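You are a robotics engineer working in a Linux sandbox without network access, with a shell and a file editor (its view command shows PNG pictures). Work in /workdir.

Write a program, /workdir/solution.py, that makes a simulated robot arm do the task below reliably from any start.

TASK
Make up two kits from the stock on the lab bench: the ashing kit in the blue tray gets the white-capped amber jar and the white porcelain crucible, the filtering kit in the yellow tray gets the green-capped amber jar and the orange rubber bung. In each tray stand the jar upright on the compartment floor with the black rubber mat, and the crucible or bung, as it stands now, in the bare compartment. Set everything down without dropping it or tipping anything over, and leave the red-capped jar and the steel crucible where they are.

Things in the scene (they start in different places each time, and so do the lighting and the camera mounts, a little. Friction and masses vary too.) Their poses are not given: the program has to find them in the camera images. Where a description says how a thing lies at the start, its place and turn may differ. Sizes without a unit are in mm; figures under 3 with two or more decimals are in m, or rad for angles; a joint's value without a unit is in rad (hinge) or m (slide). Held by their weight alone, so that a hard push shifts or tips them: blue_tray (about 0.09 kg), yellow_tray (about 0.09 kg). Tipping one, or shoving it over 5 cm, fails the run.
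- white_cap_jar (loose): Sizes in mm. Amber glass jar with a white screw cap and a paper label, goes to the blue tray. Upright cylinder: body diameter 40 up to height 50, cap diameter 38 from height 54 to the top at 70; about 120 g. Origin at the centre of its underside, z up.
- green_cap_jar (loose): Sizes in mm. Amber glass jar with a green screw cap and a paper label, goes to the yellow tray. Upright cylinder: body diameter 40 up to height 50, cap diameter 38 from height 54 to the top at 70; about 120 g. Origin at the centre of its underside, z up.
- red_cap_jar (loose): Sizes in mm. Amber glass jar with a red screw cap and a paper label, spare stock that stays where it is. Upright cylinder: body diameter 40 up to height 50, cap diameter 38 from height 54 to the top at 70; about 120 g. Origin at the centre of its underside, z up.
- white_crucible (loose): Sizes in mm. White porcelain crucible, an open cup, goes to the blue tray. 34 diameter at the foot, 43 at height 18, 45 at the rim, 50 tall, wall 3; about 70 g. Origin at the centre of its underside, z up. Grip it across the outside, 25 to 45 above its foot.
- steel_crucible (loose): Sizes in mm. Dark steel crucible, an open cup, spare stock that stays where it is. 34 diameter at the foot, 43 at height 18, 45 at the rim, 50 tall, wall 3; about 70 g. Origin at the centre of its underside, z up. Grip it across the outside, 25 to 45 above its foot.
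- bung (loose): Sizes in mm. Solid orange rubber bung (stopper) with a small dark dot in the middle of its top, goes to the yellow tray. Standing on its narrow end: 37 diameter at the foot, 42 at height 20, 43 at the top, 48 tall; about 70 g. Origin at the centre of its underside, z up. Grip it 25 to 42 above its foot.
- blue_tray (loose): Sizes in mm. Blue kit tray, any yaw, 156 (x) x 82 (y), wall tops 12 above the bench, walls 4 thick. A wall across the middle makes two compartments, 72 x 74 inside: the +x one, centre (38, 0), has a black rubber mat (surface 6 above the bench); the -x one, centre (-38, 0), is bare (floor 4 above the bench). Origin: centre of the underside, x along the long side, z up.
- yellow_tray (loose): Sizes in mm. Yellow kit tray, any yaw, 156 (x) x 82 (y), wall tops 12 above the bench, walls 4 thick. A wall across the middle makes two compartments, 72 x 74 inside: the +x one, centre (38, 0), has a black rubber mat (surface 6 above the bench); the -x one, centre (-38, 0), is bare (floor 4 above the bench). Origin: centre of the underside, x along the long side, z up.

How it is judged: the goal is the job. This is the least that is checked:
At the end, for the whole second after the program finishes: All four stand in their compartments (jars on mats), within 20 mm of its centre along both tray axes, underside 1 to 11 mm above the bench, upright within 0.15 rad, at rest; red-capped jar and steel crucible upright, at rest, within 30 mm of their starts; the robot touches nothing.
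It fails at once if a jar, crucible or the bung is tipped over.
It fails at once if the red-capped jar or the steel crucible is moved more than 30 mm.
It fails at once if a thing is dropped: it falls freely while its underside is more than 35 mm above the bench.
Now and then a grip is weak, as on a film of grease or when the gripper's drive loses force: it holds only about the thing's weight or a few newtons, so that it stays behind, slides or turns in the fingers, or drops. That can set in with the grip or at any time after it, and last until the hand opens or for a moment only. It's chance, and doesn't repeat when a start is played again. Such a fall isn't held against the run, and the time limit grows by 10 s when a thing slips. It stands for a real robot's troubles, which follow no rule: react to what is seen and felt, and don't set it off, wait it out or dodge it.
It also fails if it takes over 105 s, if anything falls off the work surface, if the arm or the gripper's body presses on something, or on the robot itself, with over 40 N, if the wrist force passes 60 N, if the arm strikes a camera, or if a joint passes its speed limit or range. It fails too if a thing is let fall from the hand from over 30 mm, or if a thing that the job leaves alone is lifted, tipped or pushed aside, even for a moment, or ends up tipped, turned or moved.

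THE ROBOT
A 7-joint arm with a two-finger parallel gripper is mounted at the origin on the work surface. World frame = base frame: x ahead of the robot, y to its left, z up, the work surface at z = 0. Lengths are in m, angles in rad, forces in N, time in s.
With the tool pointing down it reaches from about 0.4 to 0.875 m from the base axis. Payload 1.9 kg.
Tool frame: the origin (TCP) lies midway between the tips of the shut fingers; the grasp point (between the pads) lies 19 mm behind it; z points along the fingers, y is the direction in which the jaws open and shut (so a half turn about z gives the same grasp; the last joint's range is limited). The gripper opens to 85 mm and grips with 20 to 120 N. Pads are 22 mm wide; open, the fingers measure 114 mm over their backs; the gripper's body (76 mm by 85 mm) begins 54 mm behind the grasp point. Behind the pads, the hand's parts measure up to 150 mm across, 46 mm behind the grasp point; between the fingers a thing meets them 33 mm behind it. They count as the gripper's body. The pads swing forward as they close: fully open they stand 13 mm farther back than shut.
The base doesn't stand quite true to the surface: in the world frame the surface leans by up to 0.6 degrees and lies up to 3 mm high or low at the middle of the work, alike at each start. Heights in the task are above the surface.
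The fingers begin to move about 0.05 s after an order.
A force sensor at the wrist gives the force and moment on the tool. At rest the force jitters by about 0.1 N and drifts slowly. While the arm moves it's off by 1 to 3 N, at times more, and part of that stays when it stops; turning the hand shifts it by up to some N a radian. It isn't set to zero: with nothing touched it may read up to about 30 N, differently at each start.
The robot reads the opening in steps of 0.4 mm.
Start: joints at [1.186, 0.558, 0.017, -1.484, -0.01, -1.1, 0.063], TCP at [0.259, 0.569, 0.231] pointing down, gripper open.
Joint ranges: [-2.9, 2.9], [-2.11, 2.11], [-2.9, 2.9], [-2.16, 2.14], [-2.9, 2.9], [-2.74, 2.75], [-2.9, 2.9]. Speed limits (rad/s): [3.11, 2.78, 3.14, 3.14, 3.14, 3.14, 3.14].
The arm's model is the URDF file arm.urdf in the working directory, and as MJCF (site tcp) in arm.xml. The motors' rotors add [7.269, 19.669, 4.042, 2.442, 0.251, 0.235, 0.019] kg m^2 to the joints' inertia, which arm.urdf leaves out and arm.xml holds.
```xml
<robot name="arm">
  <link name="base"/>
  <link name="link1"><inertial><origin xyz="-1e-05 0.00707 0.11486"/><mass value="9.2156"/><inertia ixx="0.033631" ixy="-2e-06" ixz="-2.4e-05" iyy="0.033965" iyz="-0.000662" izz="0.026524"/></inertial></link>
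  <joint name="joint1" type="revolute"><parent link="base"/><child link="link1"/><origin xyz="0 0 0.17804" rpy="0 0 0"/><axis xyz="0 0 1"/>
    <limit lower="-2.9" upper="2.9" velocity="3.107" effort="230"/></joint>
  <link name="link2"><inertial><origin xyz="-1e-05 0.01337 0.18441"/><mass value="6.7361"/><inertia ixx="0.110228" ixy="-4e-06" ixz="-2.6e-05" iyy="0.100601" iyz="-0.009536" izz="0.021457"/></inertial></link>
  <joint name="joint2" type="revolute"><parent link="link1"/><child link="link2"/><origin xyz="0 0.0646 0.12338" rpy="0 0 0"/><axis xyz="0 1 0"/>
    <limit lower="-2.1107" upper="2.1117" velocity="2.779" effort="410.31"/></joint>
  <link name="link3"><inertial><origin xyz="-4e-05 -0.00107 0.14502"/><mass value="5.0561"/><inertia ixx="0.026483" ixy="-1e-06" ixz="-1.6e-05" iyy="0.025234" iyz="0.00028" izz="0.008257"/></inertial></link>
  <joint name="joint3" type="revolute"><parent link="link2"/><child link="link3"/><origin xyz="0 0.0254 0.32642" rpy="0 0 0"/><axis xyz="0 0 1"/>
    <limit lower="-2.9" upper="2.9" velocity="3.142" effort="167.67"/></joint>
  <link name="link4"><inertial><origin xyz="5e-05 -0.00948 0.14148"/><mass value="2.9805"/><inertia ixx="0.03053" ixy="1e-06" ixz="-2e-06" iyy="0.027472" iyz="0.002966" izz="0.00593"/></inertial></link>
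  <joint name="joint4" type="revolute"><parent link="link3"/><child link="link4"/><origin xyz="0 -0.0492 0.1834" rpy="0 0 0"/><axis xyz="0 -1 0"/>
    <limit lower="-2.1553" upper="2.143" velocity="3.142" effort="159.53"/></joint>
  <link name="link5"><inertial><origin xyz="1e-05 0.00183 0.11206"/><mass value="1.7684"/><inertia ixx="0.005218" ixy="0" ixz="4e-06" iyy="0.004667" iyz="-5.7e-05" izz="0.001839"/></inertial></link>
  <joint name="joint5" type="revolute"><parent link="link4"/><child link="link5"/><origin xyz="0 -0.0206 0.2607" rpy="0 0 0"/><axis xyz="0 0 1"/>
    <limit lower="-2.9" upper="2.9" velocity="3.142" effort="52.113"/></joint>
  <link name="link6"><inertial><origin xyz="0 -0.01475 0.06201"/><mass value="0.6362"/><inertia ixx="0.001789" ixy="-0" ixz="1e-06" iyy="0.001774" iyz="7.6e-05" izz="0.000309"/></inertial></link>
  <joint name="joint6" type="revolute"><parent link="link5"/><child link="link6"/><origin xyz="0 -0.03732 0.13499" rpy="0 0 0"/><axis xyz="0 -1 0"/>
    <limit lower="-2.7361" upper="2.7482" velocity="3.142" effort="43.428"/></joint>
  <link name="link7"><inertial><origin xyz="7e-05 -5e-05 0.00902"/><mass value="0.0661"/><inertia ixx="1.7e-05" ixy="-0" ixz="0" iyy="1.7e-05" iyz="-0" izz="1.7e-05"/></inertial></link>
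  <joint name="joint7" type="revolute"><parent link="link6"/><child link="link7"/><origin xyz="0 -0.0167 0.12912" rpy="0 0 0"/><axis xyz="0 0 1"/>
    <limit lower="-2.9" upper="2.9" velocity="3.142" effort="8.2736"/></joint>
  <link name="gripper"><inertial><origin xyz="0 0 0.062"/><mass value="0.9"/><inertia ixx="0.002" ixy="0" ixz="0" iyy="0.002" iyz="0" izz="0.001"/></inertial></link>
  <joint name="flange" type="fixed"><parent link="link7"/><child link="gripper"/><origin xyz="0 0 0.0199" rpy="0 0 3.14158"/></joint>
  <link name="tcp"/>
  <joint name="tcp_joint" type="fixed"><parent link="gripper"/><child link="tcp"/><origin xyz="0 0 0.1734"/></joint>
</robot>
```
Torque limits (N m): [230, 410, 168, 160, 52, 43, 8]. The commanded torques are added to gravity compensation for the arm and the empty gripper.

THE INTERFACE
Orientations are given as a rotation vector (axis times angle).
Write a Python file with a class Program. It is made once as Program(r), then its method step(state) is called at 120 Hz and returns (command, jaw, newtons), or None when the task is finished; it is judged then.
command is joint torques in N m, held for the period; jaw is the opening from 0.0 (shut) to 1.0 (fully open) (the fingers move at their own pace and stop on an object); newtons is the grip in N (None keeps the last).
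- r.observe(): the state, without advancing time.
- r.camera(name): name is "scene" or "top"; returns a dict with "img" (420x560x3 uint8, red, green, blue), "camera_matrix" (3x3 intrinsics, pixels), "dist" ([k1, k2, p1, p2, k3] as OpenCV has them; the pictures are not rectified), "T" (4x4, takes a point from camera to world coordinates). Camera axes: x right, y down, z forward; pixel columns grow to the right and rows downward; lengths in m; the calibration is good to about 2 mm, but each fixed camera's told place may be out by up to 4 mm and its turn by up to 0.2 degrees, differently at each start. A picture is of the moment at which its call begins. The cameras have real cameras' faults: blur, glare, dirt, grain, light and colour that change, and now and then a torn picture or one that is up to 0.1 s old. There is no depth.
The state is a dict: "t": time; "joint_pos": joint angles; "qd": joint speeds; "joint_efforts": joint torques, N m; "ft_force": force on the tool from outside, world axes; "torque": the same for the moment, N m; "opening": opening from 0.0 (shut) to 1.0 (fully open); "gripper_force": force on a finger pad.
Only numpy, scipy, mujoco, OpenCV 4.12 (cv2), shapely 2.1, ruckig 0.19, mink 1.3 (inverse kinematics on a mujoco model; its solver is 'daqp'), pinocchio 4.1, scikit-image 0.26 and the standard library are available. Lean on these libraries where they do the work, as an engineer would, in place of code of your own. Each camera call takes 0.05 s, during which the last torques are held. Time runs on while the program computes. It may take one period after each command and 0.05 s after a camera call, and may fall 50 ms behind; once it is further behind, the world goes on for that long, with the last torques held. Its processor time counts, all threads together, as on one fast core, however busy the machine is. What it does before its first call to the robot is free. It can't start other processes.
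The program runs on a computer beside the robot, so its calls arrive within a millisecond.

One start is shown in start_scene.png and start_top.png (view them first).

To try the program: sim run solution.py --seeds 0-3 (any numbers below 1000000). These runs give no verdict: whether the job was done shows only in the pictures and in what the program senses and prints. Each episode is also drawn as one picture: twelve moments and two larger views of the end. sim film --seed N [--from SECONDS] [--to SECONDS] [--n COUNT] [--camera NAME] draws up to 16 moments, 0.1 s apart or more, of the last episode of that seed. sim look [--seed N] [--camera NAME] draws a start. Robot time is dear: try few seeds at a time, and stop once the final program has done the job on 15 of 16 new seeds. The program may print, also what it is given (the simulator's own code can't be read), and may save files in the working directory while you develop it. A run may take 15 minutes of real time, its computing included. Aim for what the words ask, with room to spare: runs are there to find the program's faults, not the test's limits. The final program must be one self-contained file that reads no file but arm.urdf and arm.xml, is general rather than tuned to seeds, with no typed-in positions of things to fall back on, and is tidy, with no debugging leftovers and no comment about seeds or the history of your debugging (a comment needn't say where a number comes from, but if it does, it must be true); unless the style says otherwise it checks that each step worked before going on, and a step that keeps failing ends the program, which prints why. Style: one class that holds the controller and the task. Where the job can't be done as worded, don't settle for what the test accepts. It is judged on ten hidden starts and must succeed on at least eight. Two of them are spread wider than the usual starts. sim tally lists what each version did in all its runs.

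View /workdir/start_scene.png

View /workdir/start_top.png

```bash
cd /workdir; ls -la; cat arm.xml; sim --help; nproc; which python python3
```

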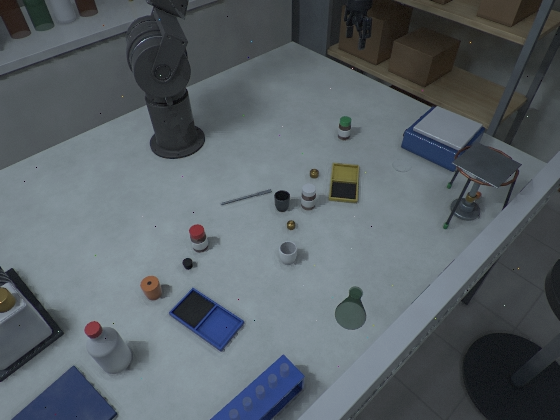

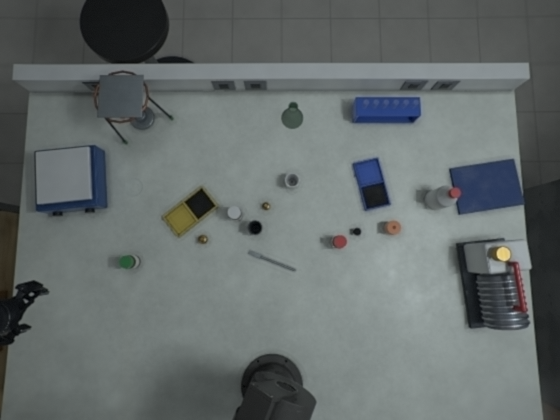

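```text
total 536
drwxr-xr-x  3 agent agent   4096 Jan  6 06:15 .
drwxr-xr-x 23 root  root    4096 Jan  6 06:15 ..
-rw-r--r--  1 agent agent   3485 Jan  1  1970 arm.urdf
-rw-r--r--  1 agent agent   2421 Jan  1  1970 arm.xml
drwxr-xr-x  2 agent agent   4096 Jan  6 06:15 pics
-rw-r--r--  1 agent agent 301118 Jan  1  1970 start_scene.png
-rw-r--r--  1 agent agent 221661 Jan  1  1970 start_top.png
<mujoco model="arm">
  <compiler angle="radian" eulerseq="XYZ"/>
  <worldbody>
    <body name="link1" pos="0 0 0.17804" euler="0 0 0">
      <joint name="joint1" axis="0 0 1" range="-2.9 2.9" armature="7.27"/>
      <inertial pos="-1e-05 0.00707 0.11486" mass="9.2156" fullinertia="0.033631 0.033965 0.026524 -2e-06 -2.4e-05 -0.000662"/>
      <body name="link2" pos="0 0.0646 0.12338" euler="0 0 0">
        <joint name="joint2" axis="0 1 0" range="-2.1107 2.1117" armature="19.7"/>
        <inertial pos="-1e-05 0.01337 0.18441" mass="6.7361" fullinertia="0.110228 0.100601 0.021457 -4e-06 -2.6e-05 -0.009536"/>
        <body name="link3" pos="0 0.0254 0.32642" euler="0 0 0">
          <joint name="joint3" axis="0 0 1" range="-2.9 2.9" armature="4.04"/>
          <inertial pos="-4e-05 -0.00107 0.14502" mass="5.0561" fullinertia="0.026483 0.025234 0.008257 -1e-06 -1.6e-05 0.00028"/>
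          <body name="link4" pos="0 -0.0492 0.1834" euler="0 0 0">
            <joint name="joint4" axis="0 -1 0" range="-2.1553 2.143" armature="2.44"/>
            <inertial pos="5e-05 -0.00948 0.14148" mass="2.9805" fullinertia="0.03053 0.027472 0.00593 1e-06 -2e-06 0.002966"/>
            <body name="link5" pos="0 -0.0206 0.2607" euler="0 0 0">
              <joint name="joint5" axis="0 0 1" range="-2.9 2.9" armature="0.251"/>
              <inertial pos="1e-05 0.00183 0.11206" mass="1.7684" fullinertia="0.005218 0.004667 0.001839 0 4e-06 -5.7e-05"/>
              <body name="link6" pos="0 -0.03732 0.13499" euler="0 0 0">
                <joint name="joint6" axis="0 -1 0" range="-2.7361 2.7482" armature="0.235"/>
                <inertial pos="0 -0.01475 0.06201" mass="0.6362" fullinertia="0.001789 0.001774 0.000309 -0 1e-06 7.6e-05"/>
                <body name="link7" pos="0 -0.0167 0.12912" euler="0 0 0">
                  <joint name="joint7" axis="0 0 1" range="-2.9 2.9" armature="0.0186"/>
                  <inertial pos="7e-05 -5e-05 0.00902" mass="0.0661" fullinertia="1.7e-05 1.7e-05 1.7e-05 -0 0 -0"/>
                  <body name="gripper" pos="0 0 0.0199" euler="0 0 3.14158">
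                    <inertial pos="0 0 0.062" mass="0.9" diaginertia="0.002 0.002 0.001"/>
                    <site name="tcp" pos="0 0 0.1734"/>
                  </body>
                </body>
              </body>
            </body>
          </body>
        </body>
      </body>
    </body>
  </worldbody>
</mujoco>usage: sim [-h] {run,look,film,tally} ...

positional arguments:
  {run,look,film,tally}

options:
  -h, --help            show this help message and exit
4
/bin/python
/bin/python3
```

```bash
cd /workdir; for c in run look film tally; do sim $c --help; done; ls pics; python -c "import matplotlib; print('mpl')"; python -V
```

```text
usage: sim run [-h] [--seeds SEEDS] [--film] program

positional arguments:
  program

options:
  -h, --help     show this help message and exit
  --seeds SEEDS
  --film
usage: sim look [-h] [--seed SEED] [--camera CAMERA]

options:
  -h, --help       show this help message and exit
  --seed SEED
  --camera CAMERA
usage: sim film [-h] [--seed SEED] [--from START] [--to STOP] [--n N]
                [--camera CAMERA]

options:
  -h, --help       show this help message and exit
  --seed SEED
  --from START
  --to STOP
  --n N
  --camera CAMERA
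usage: sim tally [-h] [program]

positional arguments:
  program

options:
  -h, --help  show this help message and exit
Python 3.13.15
Traceback (most recent call last):
  File "<string>", line 1, in <module>
    import matplotlib; print('mpl')
    ^^^^^^^^^^^^^^^^^
ModuleNotFoundError: No module named 'matplotlib'
```

```bash
cd /workdir; mkdir -p data; cat > cap.py <<'E'
import numpy as np, pickle, time, os
class Program:
    def __init__(s,r):
        s.r=r; s.n=0
    def step(s,st):
        d={'st':st,'scene':[],'top':[]}
        for i in range(3):
            for c in('scene','top'): d[c].append(s.r.camera(c))
        d['end']=s.r.observe()
        k=len(os.listdir('data'))
        pickle.dump(d,open(f'data/{k}.pkl','wb'))
        np.set_printoptions(precision=4,suppress=True)
        if k<2:
          print(st,d['end'])
          for c in('scene','top'): print({a:b for a,b in d[c][0].items() if a!='img'})
        print(k)
        return None
E
time sim run cap.py --seeds 0-1; ls data pics; sim look --seed 2; sim tally
```

```text
seed 0: ran (1.6 s)
  peaks (forces smoothed over 0.04 s; joint_speed as a share of its limit): {'wrist_N': 0.05, 'joint_speed': 0.0}
  printed:
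    {'t': 0.0, 'joint_pos': array([ 1.1862,  0.5589,  0.0174, -1.4848, -0.0102, -1.0996,  0.0626]), 'qd': array([-0.0009, -0.0004, -0.0007, -0.    ,  0.0004,  0.0014,  0.0001]), 'joint_efforts': array([  0.2635, -50.4664,  -2.2875,  14.9941,  -0.7094,   0.0042,
             0.049 ]), 'ft_force': array([  4.5536,   8.6833, -14.5402]), 'torque': array([ 0.2042, -0.2635, -0.0948]), 'gripper_force': 0.0, 'opening': 1.0018969555035129} {'t': 0.3, 'joint_pos': array([ 1.1862,  0.5589,  0.0174, -1.4848, -0.0102, -1.0996,  0.0626]), 'qd': array([ 0.0001,  0.0002, -0.0002, -0.0001, -0.    , -0.0004,  0.0003]), 'joint_efforts': array([  0.3166, -50.5846,  -2.3211,  15.0186,  -0.7052,  -0.0363,
            -0.0061]), 'ft_force': array([  4.4273,   8.7047, -14.5923]), 'torque': array([ 0.2045, -0.2606, -0.0926]), 'gripper_force': 0.0, 'opening': 1.0018969555035129}
    {'camera_matrix': array([[405.2242,   0.    , 279.6808],
           [  0.    , 405.0492, 214.365 ],
           [  0.    ,   0.    ,   1.    ]]), 'dist': array([-0.0074, -0.0532, -0.0006,  0.    ,  0.0362]), 'T': array([[ 0.6714,  0.5604, -0.485 ,  1.0482],
           [ 0.7411, -0.5056,  0.4417, -0.491 ],
           [ 0.0023, -0.656 , -0.7548,  0.8648],
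           [ 0.    ,  0.    ,  0.    ,  1.    ]])}
    {'camera_matrix': array([[384.8017,   0.    , 279.5   ],
           [  0.    , 384.8017, 209.5   ],
           [  0.    ,   0.    ,   1.    ]]), 'dist': array([-0.05,  0.06,  0.  ,  0.  ,  0.  ]), 'T': array([[-0.0059, -0.989 ,  0.1479,  0.3548],
           [-1.    ,  0.0049, -0.007 , -0.0096],
           [ 0.0062, -0.1479, -0.989 ,  1.1661],
           [ 0.    ,  0.    ,  0.    ,  1.    ]])}
    1
seed 1: ran (1.6 s)
  peaks (forces smoothed over 0.04 s; joint_speed as a share of its limit): {'wrist_N': 0.05, 'joint_speed': 0.0}
  printed:
    {'t': 0.0, 'joint_pos': array([ 1.1862,  0.5589,  0.0174, -1.4848, -0.0102, -1.0996,  0.0626]), 'qd': array([-0.0008, -0.    ,  0.0009,  0.0007,  0.0005,  0.0007,  0.0004]), 'joint_efforts': array([  0.2706, -50.4133,  -2.2619,  15.0574,  -0.662 ,   0.0246,
             0.0481]), 'ft_force': array([ 1.2741, -8.327 , -3.7507]), 'torque': array([-0.0874,  0.0289, -0.1057]), 'gripper_force': 0.0, 'opening': 1.0018969555035129} {'t': 0.3, 'joint_pos': array([ 1.1862,  0.5589,  0.0174, -1.4848, -0.0102, -1.0996,  0.0626]), 'qd': array([ 0.0002,  0.0004,  0.0002, -0.0006, -0.0005, -0.0003, -0.0003]), 'joint_efforts': array([  0.3118, -50.6876,  -2.2737,  15.0147,  -0.621 ,   0.0225,
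             0.0172]), 'ft_force': array([ 1.1015, -8.4387, -3.7405]), 'torque': array([-0.0892,  0.0358, -0.1081]), 'gripper_force': 0.0, 'opening': 1.0018969555035129}
    {'camera_matrix': array([[405.2242,   0.    , 279.6808],
           [  0.    , 405.0492, 214.365 ],
           [  0.    ,   0.    ,   1.    ]]), 'dist': array([-0.0074, -0.0532, -0.0006,  0.    ,  0.0362]), 'T': array([[ 0.6887,  0.5331, -0.4914,  1.0503],
           [ 0.725 , -0.4996,  0.4741, -0.5131],
           [ 0.0072, -0.6828, -0.7306,  0.8284],
           [ 0.    ,  0.    ,  0.    ,  1.    ]])}
    {'camera_matrix': array([[384.8017,   0.    , 279.5   ],
           [  0.    , 384.8017, 209.5   ],
           [  0.    ,   0.    ,   1.    ]]), 'dist': array([-0.05,  0.06,  0.  ,  0.  ,  0.  ]), 'T': array([[-0.02  , -0.9875,  0.1565,  0.3396],
           [-0.9998,  0.0195, -0.0048,  0.0003],
           [ 0.0016, -0.1566, -0.9877,  1.1886],
           [ 0.    ,  0.    ,  0.    ,  1.    ]])}
    0
2 run
data:
0.pkl
1.pkl

pics:
picture: /workdir/pics/look_1.png
version 1, cap.py: 2 runs, on seeds 0-1; peak wrist force 0 N, highest fall 0 mm, largest shift of a thing to be left alone 0 mm
The program as it stands hasn't run.

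real	0m13.286s
user	0m0.060s
sys	0m0.028s
```

```bash
cd /workdir; mv data/1.pkl data/s0.pkl; mv data/0.pkl data/s1.pkl; cat > cap.py <<'E'
import numpy as np, pickle
class Program:
    def __init__(s,r):
        s.r=r
    def step(s,st):
        d={'st':st,'scene':[],'top':[]}
        for i in range(3):
            for c in('scene','top'): d[c].append(s.r.camera(c))
        k=int(abs(st['ft_force'][0])*1e7)
        pickle.dump(d,open(f'data/t{k}.pkl','wb'))
        print('KEY',k)
        return None
E
cat > ren.py <<'E'
import sys,re,os
for l in sys.stdin:
    m=re.match(r'seed (\d+)',l)
    if m: s=m.group(1)
    m=re.search(r'KEY (\d+)',l)
    if m: os.rename(f'data/t{m.group(1)}.pkl',f'data/s{s}.pkl')
E
sim run cap.py --seeds 2-15 | python ren.py; ls data
cat > mont.py <<'E'
import pickle,cv2,numpy as np,sys
seeds=list(map(int,sys.argv[2:]))
ims=[pickle.load(open(f'data/s{s}.pkl','rb'))[sys.argv[1]][0]['img'][:,:,::-1] for s in seeds]
rows=[np.hstack(ims[i:i+3]) for i in range(0,len(ims),3)]
cv2.imwrite(f'm_{sys.argv[1]}.png',np.vstack(rows))
E
python mont.py top 1 2 3 4 5 6 7 8 9; python mont.py scene 1 2 3 4 5 6 7 8 9
```

View /workdir/m_top.png

View /workdir/m_scene.png

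```text
s0.pkl
s1.pkl
s10.pkl
s11.pkl
s12.pkl
s13.pkl
s14.pkl
s15.pkl
s2.pkl
s3.pkl
s4.pkl
s5.pkl
s6.pkl
s7.pkl
s8.pkl
s9.pkl
```

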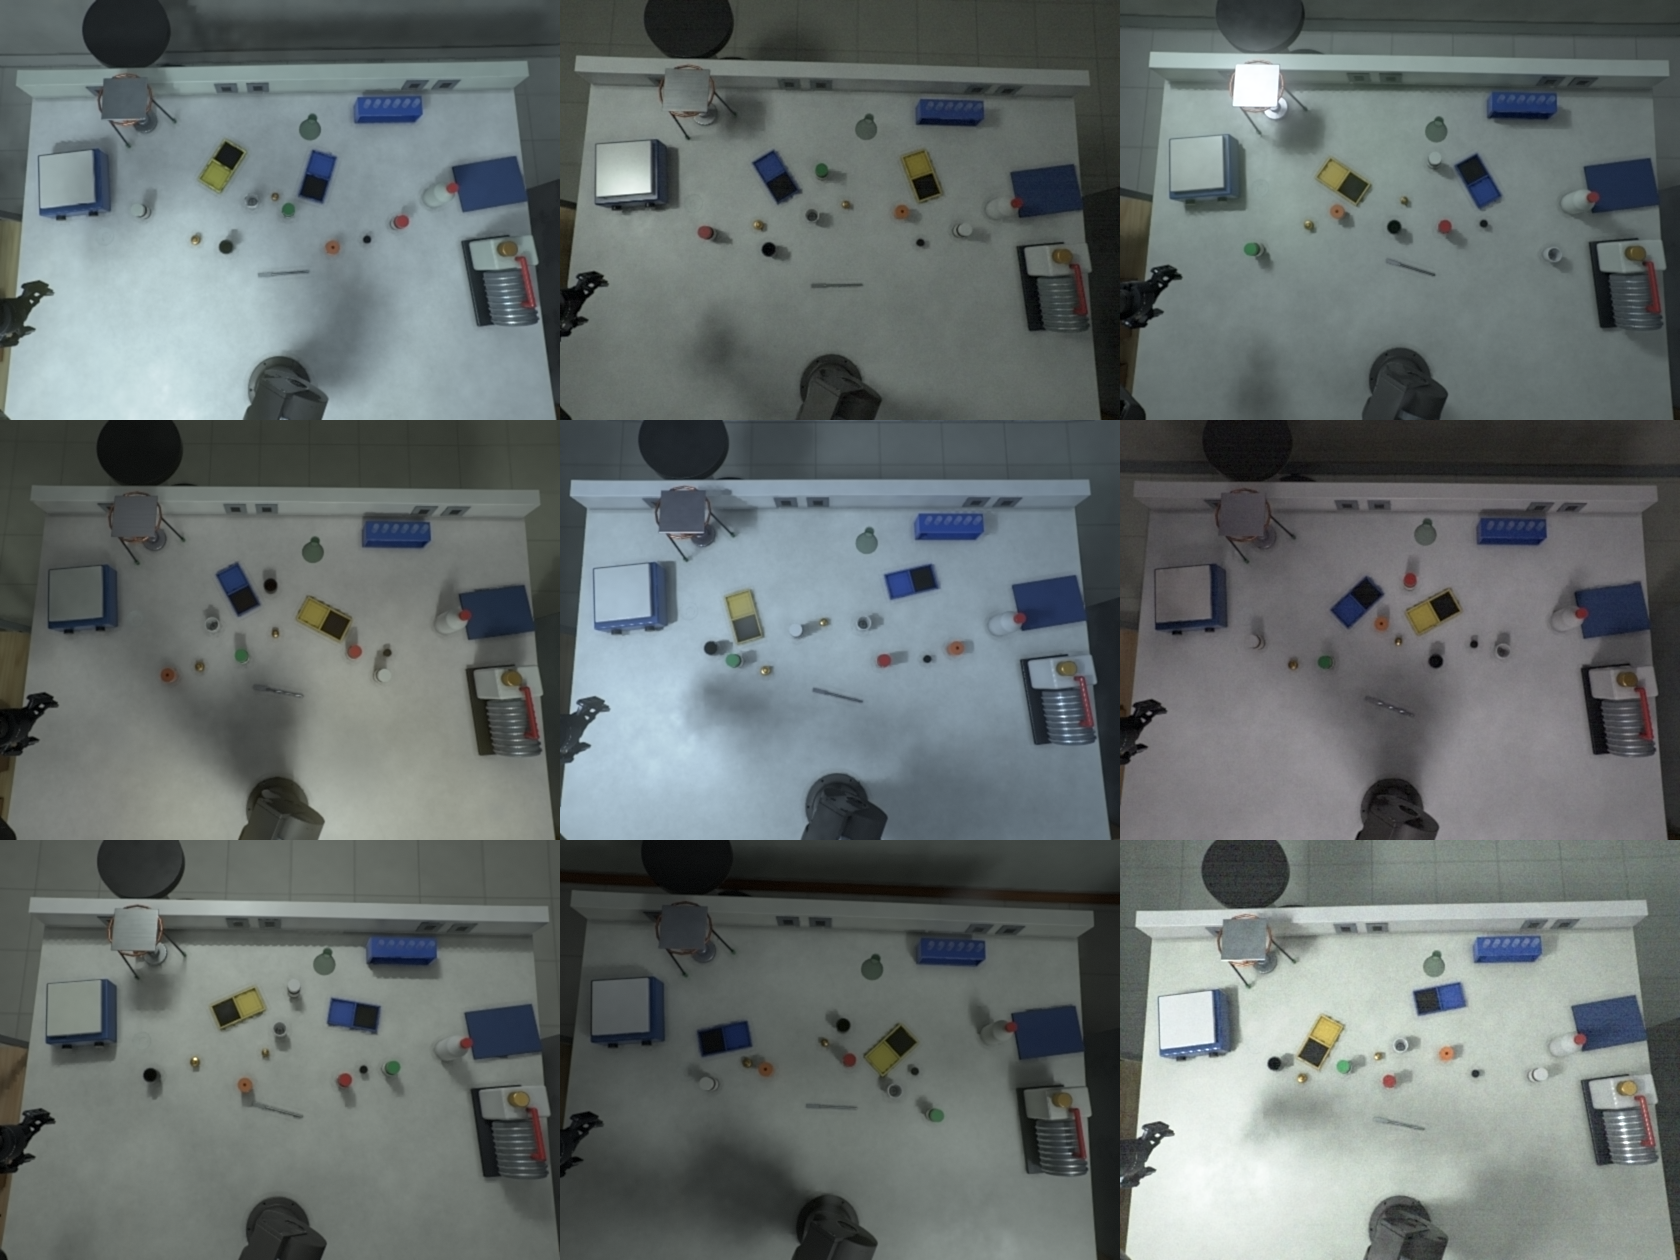

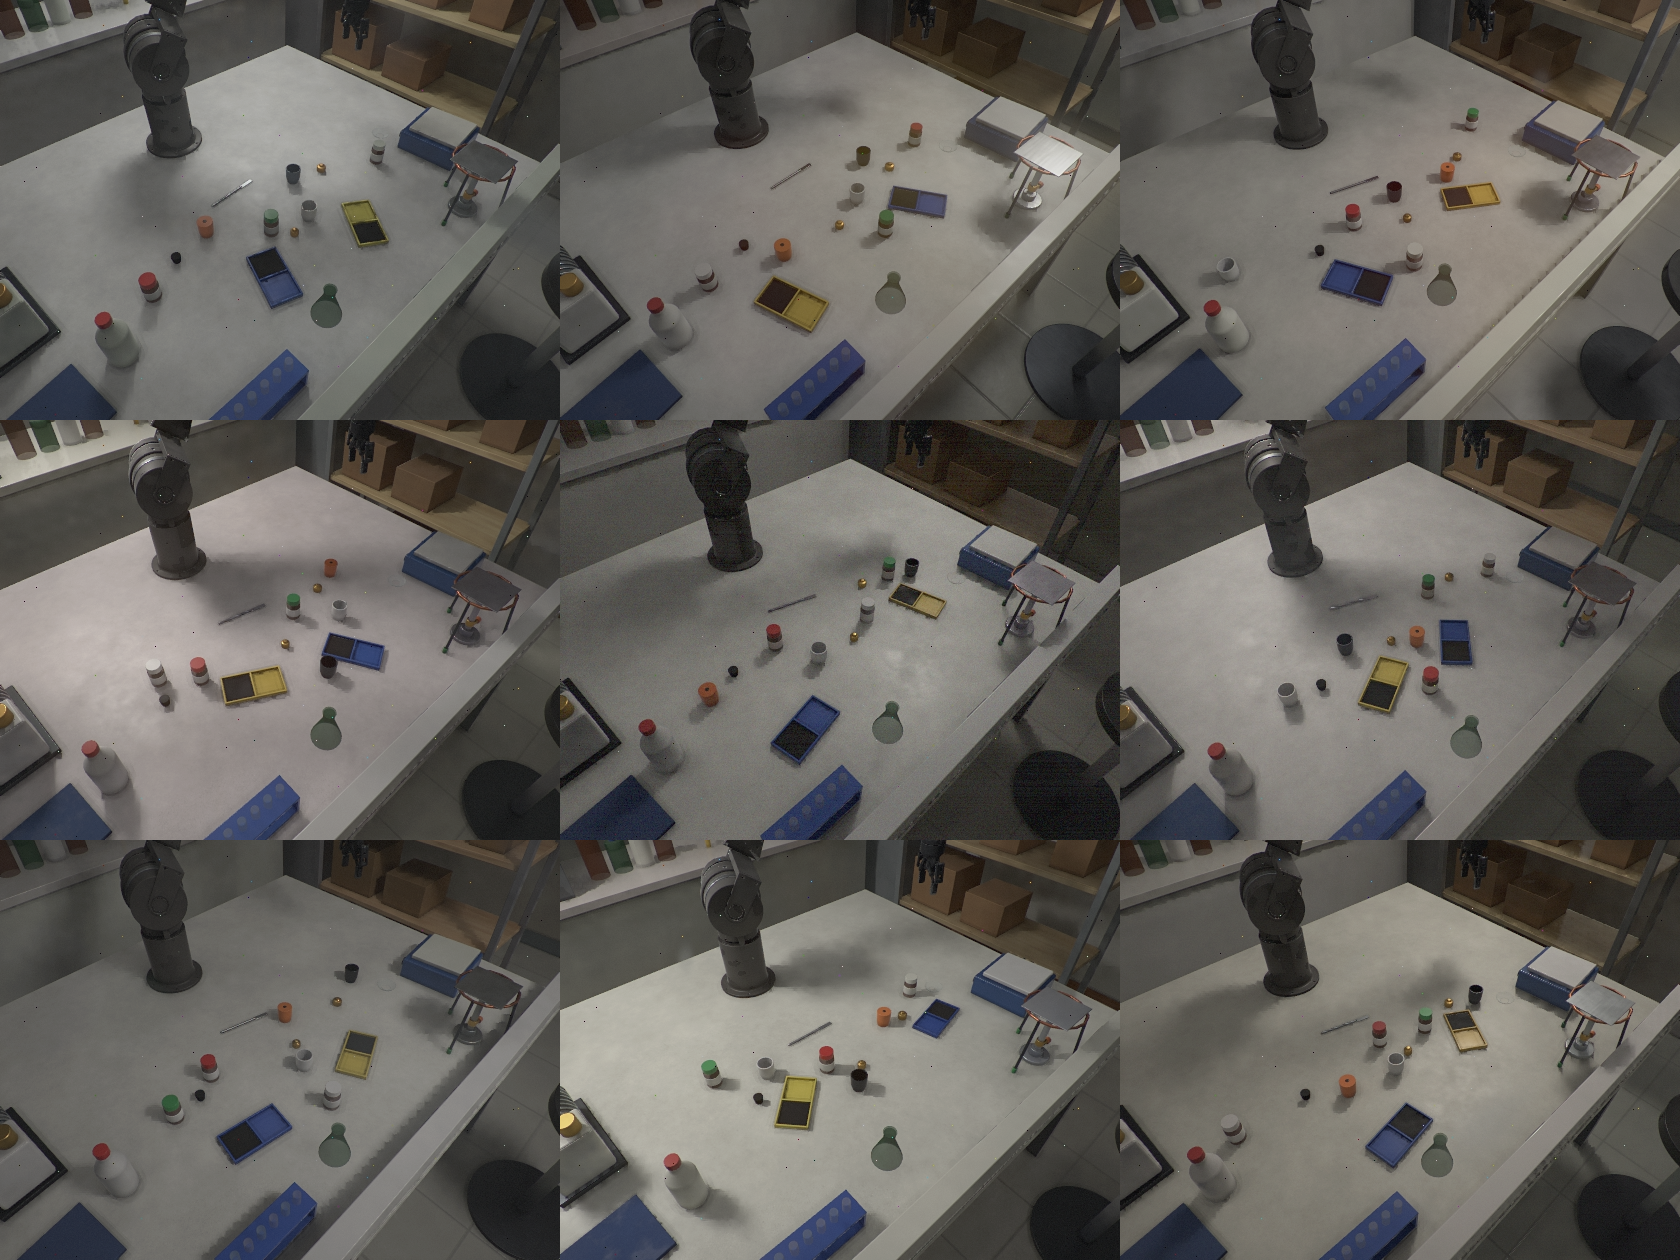

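```bash
cd /workdir; cat > zoom.py <<'E'
import pickle,cv2,numpy as np,sys
out=[]
for s in sys.argv[1:]:
    d=pickle.load(open(f'data/s{s}.pkl','rb'))
    a=d['top'][0]['img'][120:290,110:450,::-1]; b=d['scene'][0]['img'][130:300,100:440,::-1]
    out.append(np.hstack([cv2.resize(x,None,fx=3,fy=3,interpolation=cv2.INTER_CUBIC) for x in (a,b)]))
cv2.imwrite('z.png',np.vstack(out))
E
python zoom.py 1 6 8; python - <<'E'
import pickle,numpy as np
for s in range(16):
    d=pickle.load(open(f'data/s{s}.pkl','rb'))
    print(s,[ (c,[round(float(x['img'].mean()),1) for x in d[c]],[round(float(np.abs(d[c][i]['img'].astype(float)-d[c][i+1]['img']).mean()),1) for i in(0,1)], np.abs(d[c][0]['T']-d[c][2]['T']).max()) for c in('top','scene')])
E
```

View /workdir/z.png

```text
0 [('top', [112.3, 111.9, 106.0], [0.6, 6.0], np.float64(0.0)), ('scene', [97.0, 94.8, 94.3], [7.0, 6.9], np.float64(0.0))]
1 [('top', [129.6, 114.9, 100.2], [14.7, 14.8], np.float64(0.0)), ('scene', [95.0, 95.6, 95.6], [2.1, 2.1], np.float64(0.0))]
2 [('top', [90.4, 90.1, 98.0], [2.3, 8.0], np.float64(0.0)), ('scene', [93.4, 93.5, 93.1], [1.8, 1.8], np.float64(0.0))]
3 [('top', [104.9, 104.9, 96.3], [0.7, 8.7], np.float64(0.0)), ('scene', [96.0, 96.2, 95.8], [1.9, 1.9], np.float64(0.0))]
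4 [('top', [97.6, 96.9, 96.7], [3.3, 3.4], np.float64(0.0)), ('scene', [105.2, 103.8, 103.3], [4.0, 3.8], np.float64(0.0))]
5 [('top', [125.0, 134.2, 142.2], [9.2, 8.1], np.float64(0.0)), ('scene', [86.9, 86.7, 86.9], [4.1, 4.1], np.float64(0.0))]
6 [('top', [92.1, 110.8, 73.6], [18.7, 37.2], np.float64(0.0)), ('scene', [95.3, 95.3, 95.3], [2.3, 2.3], np.float64(0.0))]
7 [('top', [105.3, 128.7, 105.5], [23.3, 23.2], np.float64(0.0)), ('scene', [86.8, 86.7, 86.9], [1.3, 1.3], np.float64(0.0))]
8 [('top', [74.7, 74.9, 75.7], [3.8, 3.8], np.float64(0.0)), ('scene', [108.3, 108.3, 108.3], [1.1, 1.1], np.float64(0.0))]
9 [('top', [158.1, 169.4, 158.1], [11.5, 11.5], np.float64(0.0)), ('scene', [92.7, 92.7, 92.7], [1.5, 1.5], np.float64(0.0))]
10 [('top', [120.9, 109.7, 120.9], [11.2, 11.2], np.float64(0.0)), ('scene', [91.1, 91.2, 91.2], [1.3, 1.3], np.float64(0.0))]
11 [('top', [172.2, 169.0, 171.3], [16.5, 15.5], np.float64(0.0)), ('scene', [87.7, 87.7, 87.7], [1.3, 1.3], np.float64(0.0))]
12 [('top', [141.2, 119.7, 125.1], [21.5, 5.4], np.float64(0.0)), ('scene', [100.5, 100.3, 100.2], [1.3, 1.2], np.float64(0.0))]
13 [('top', [91.4, 91.4, 91.4], [1.6, 1.7], np.float64(0.0)), ('scene', [95.1, 95.1, 95.1], [1.4, 1.4], np.float64(0.0))]
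14 [('top', [108.0, 95.7, 104.2], [13.3, 11.0], np.float64(0.0)), ('scene', [91.5, 94.9, 97.4], [10.0, 10.1], np.float64(0.0))]
15 [('top', [103.7, 103.7, 69.3], [0.6, 34.4], np.float64(0.0)), ('scene', [88.3, 87.8, 87.5], [1.8, 1.8], np.float64(0.0))]
```

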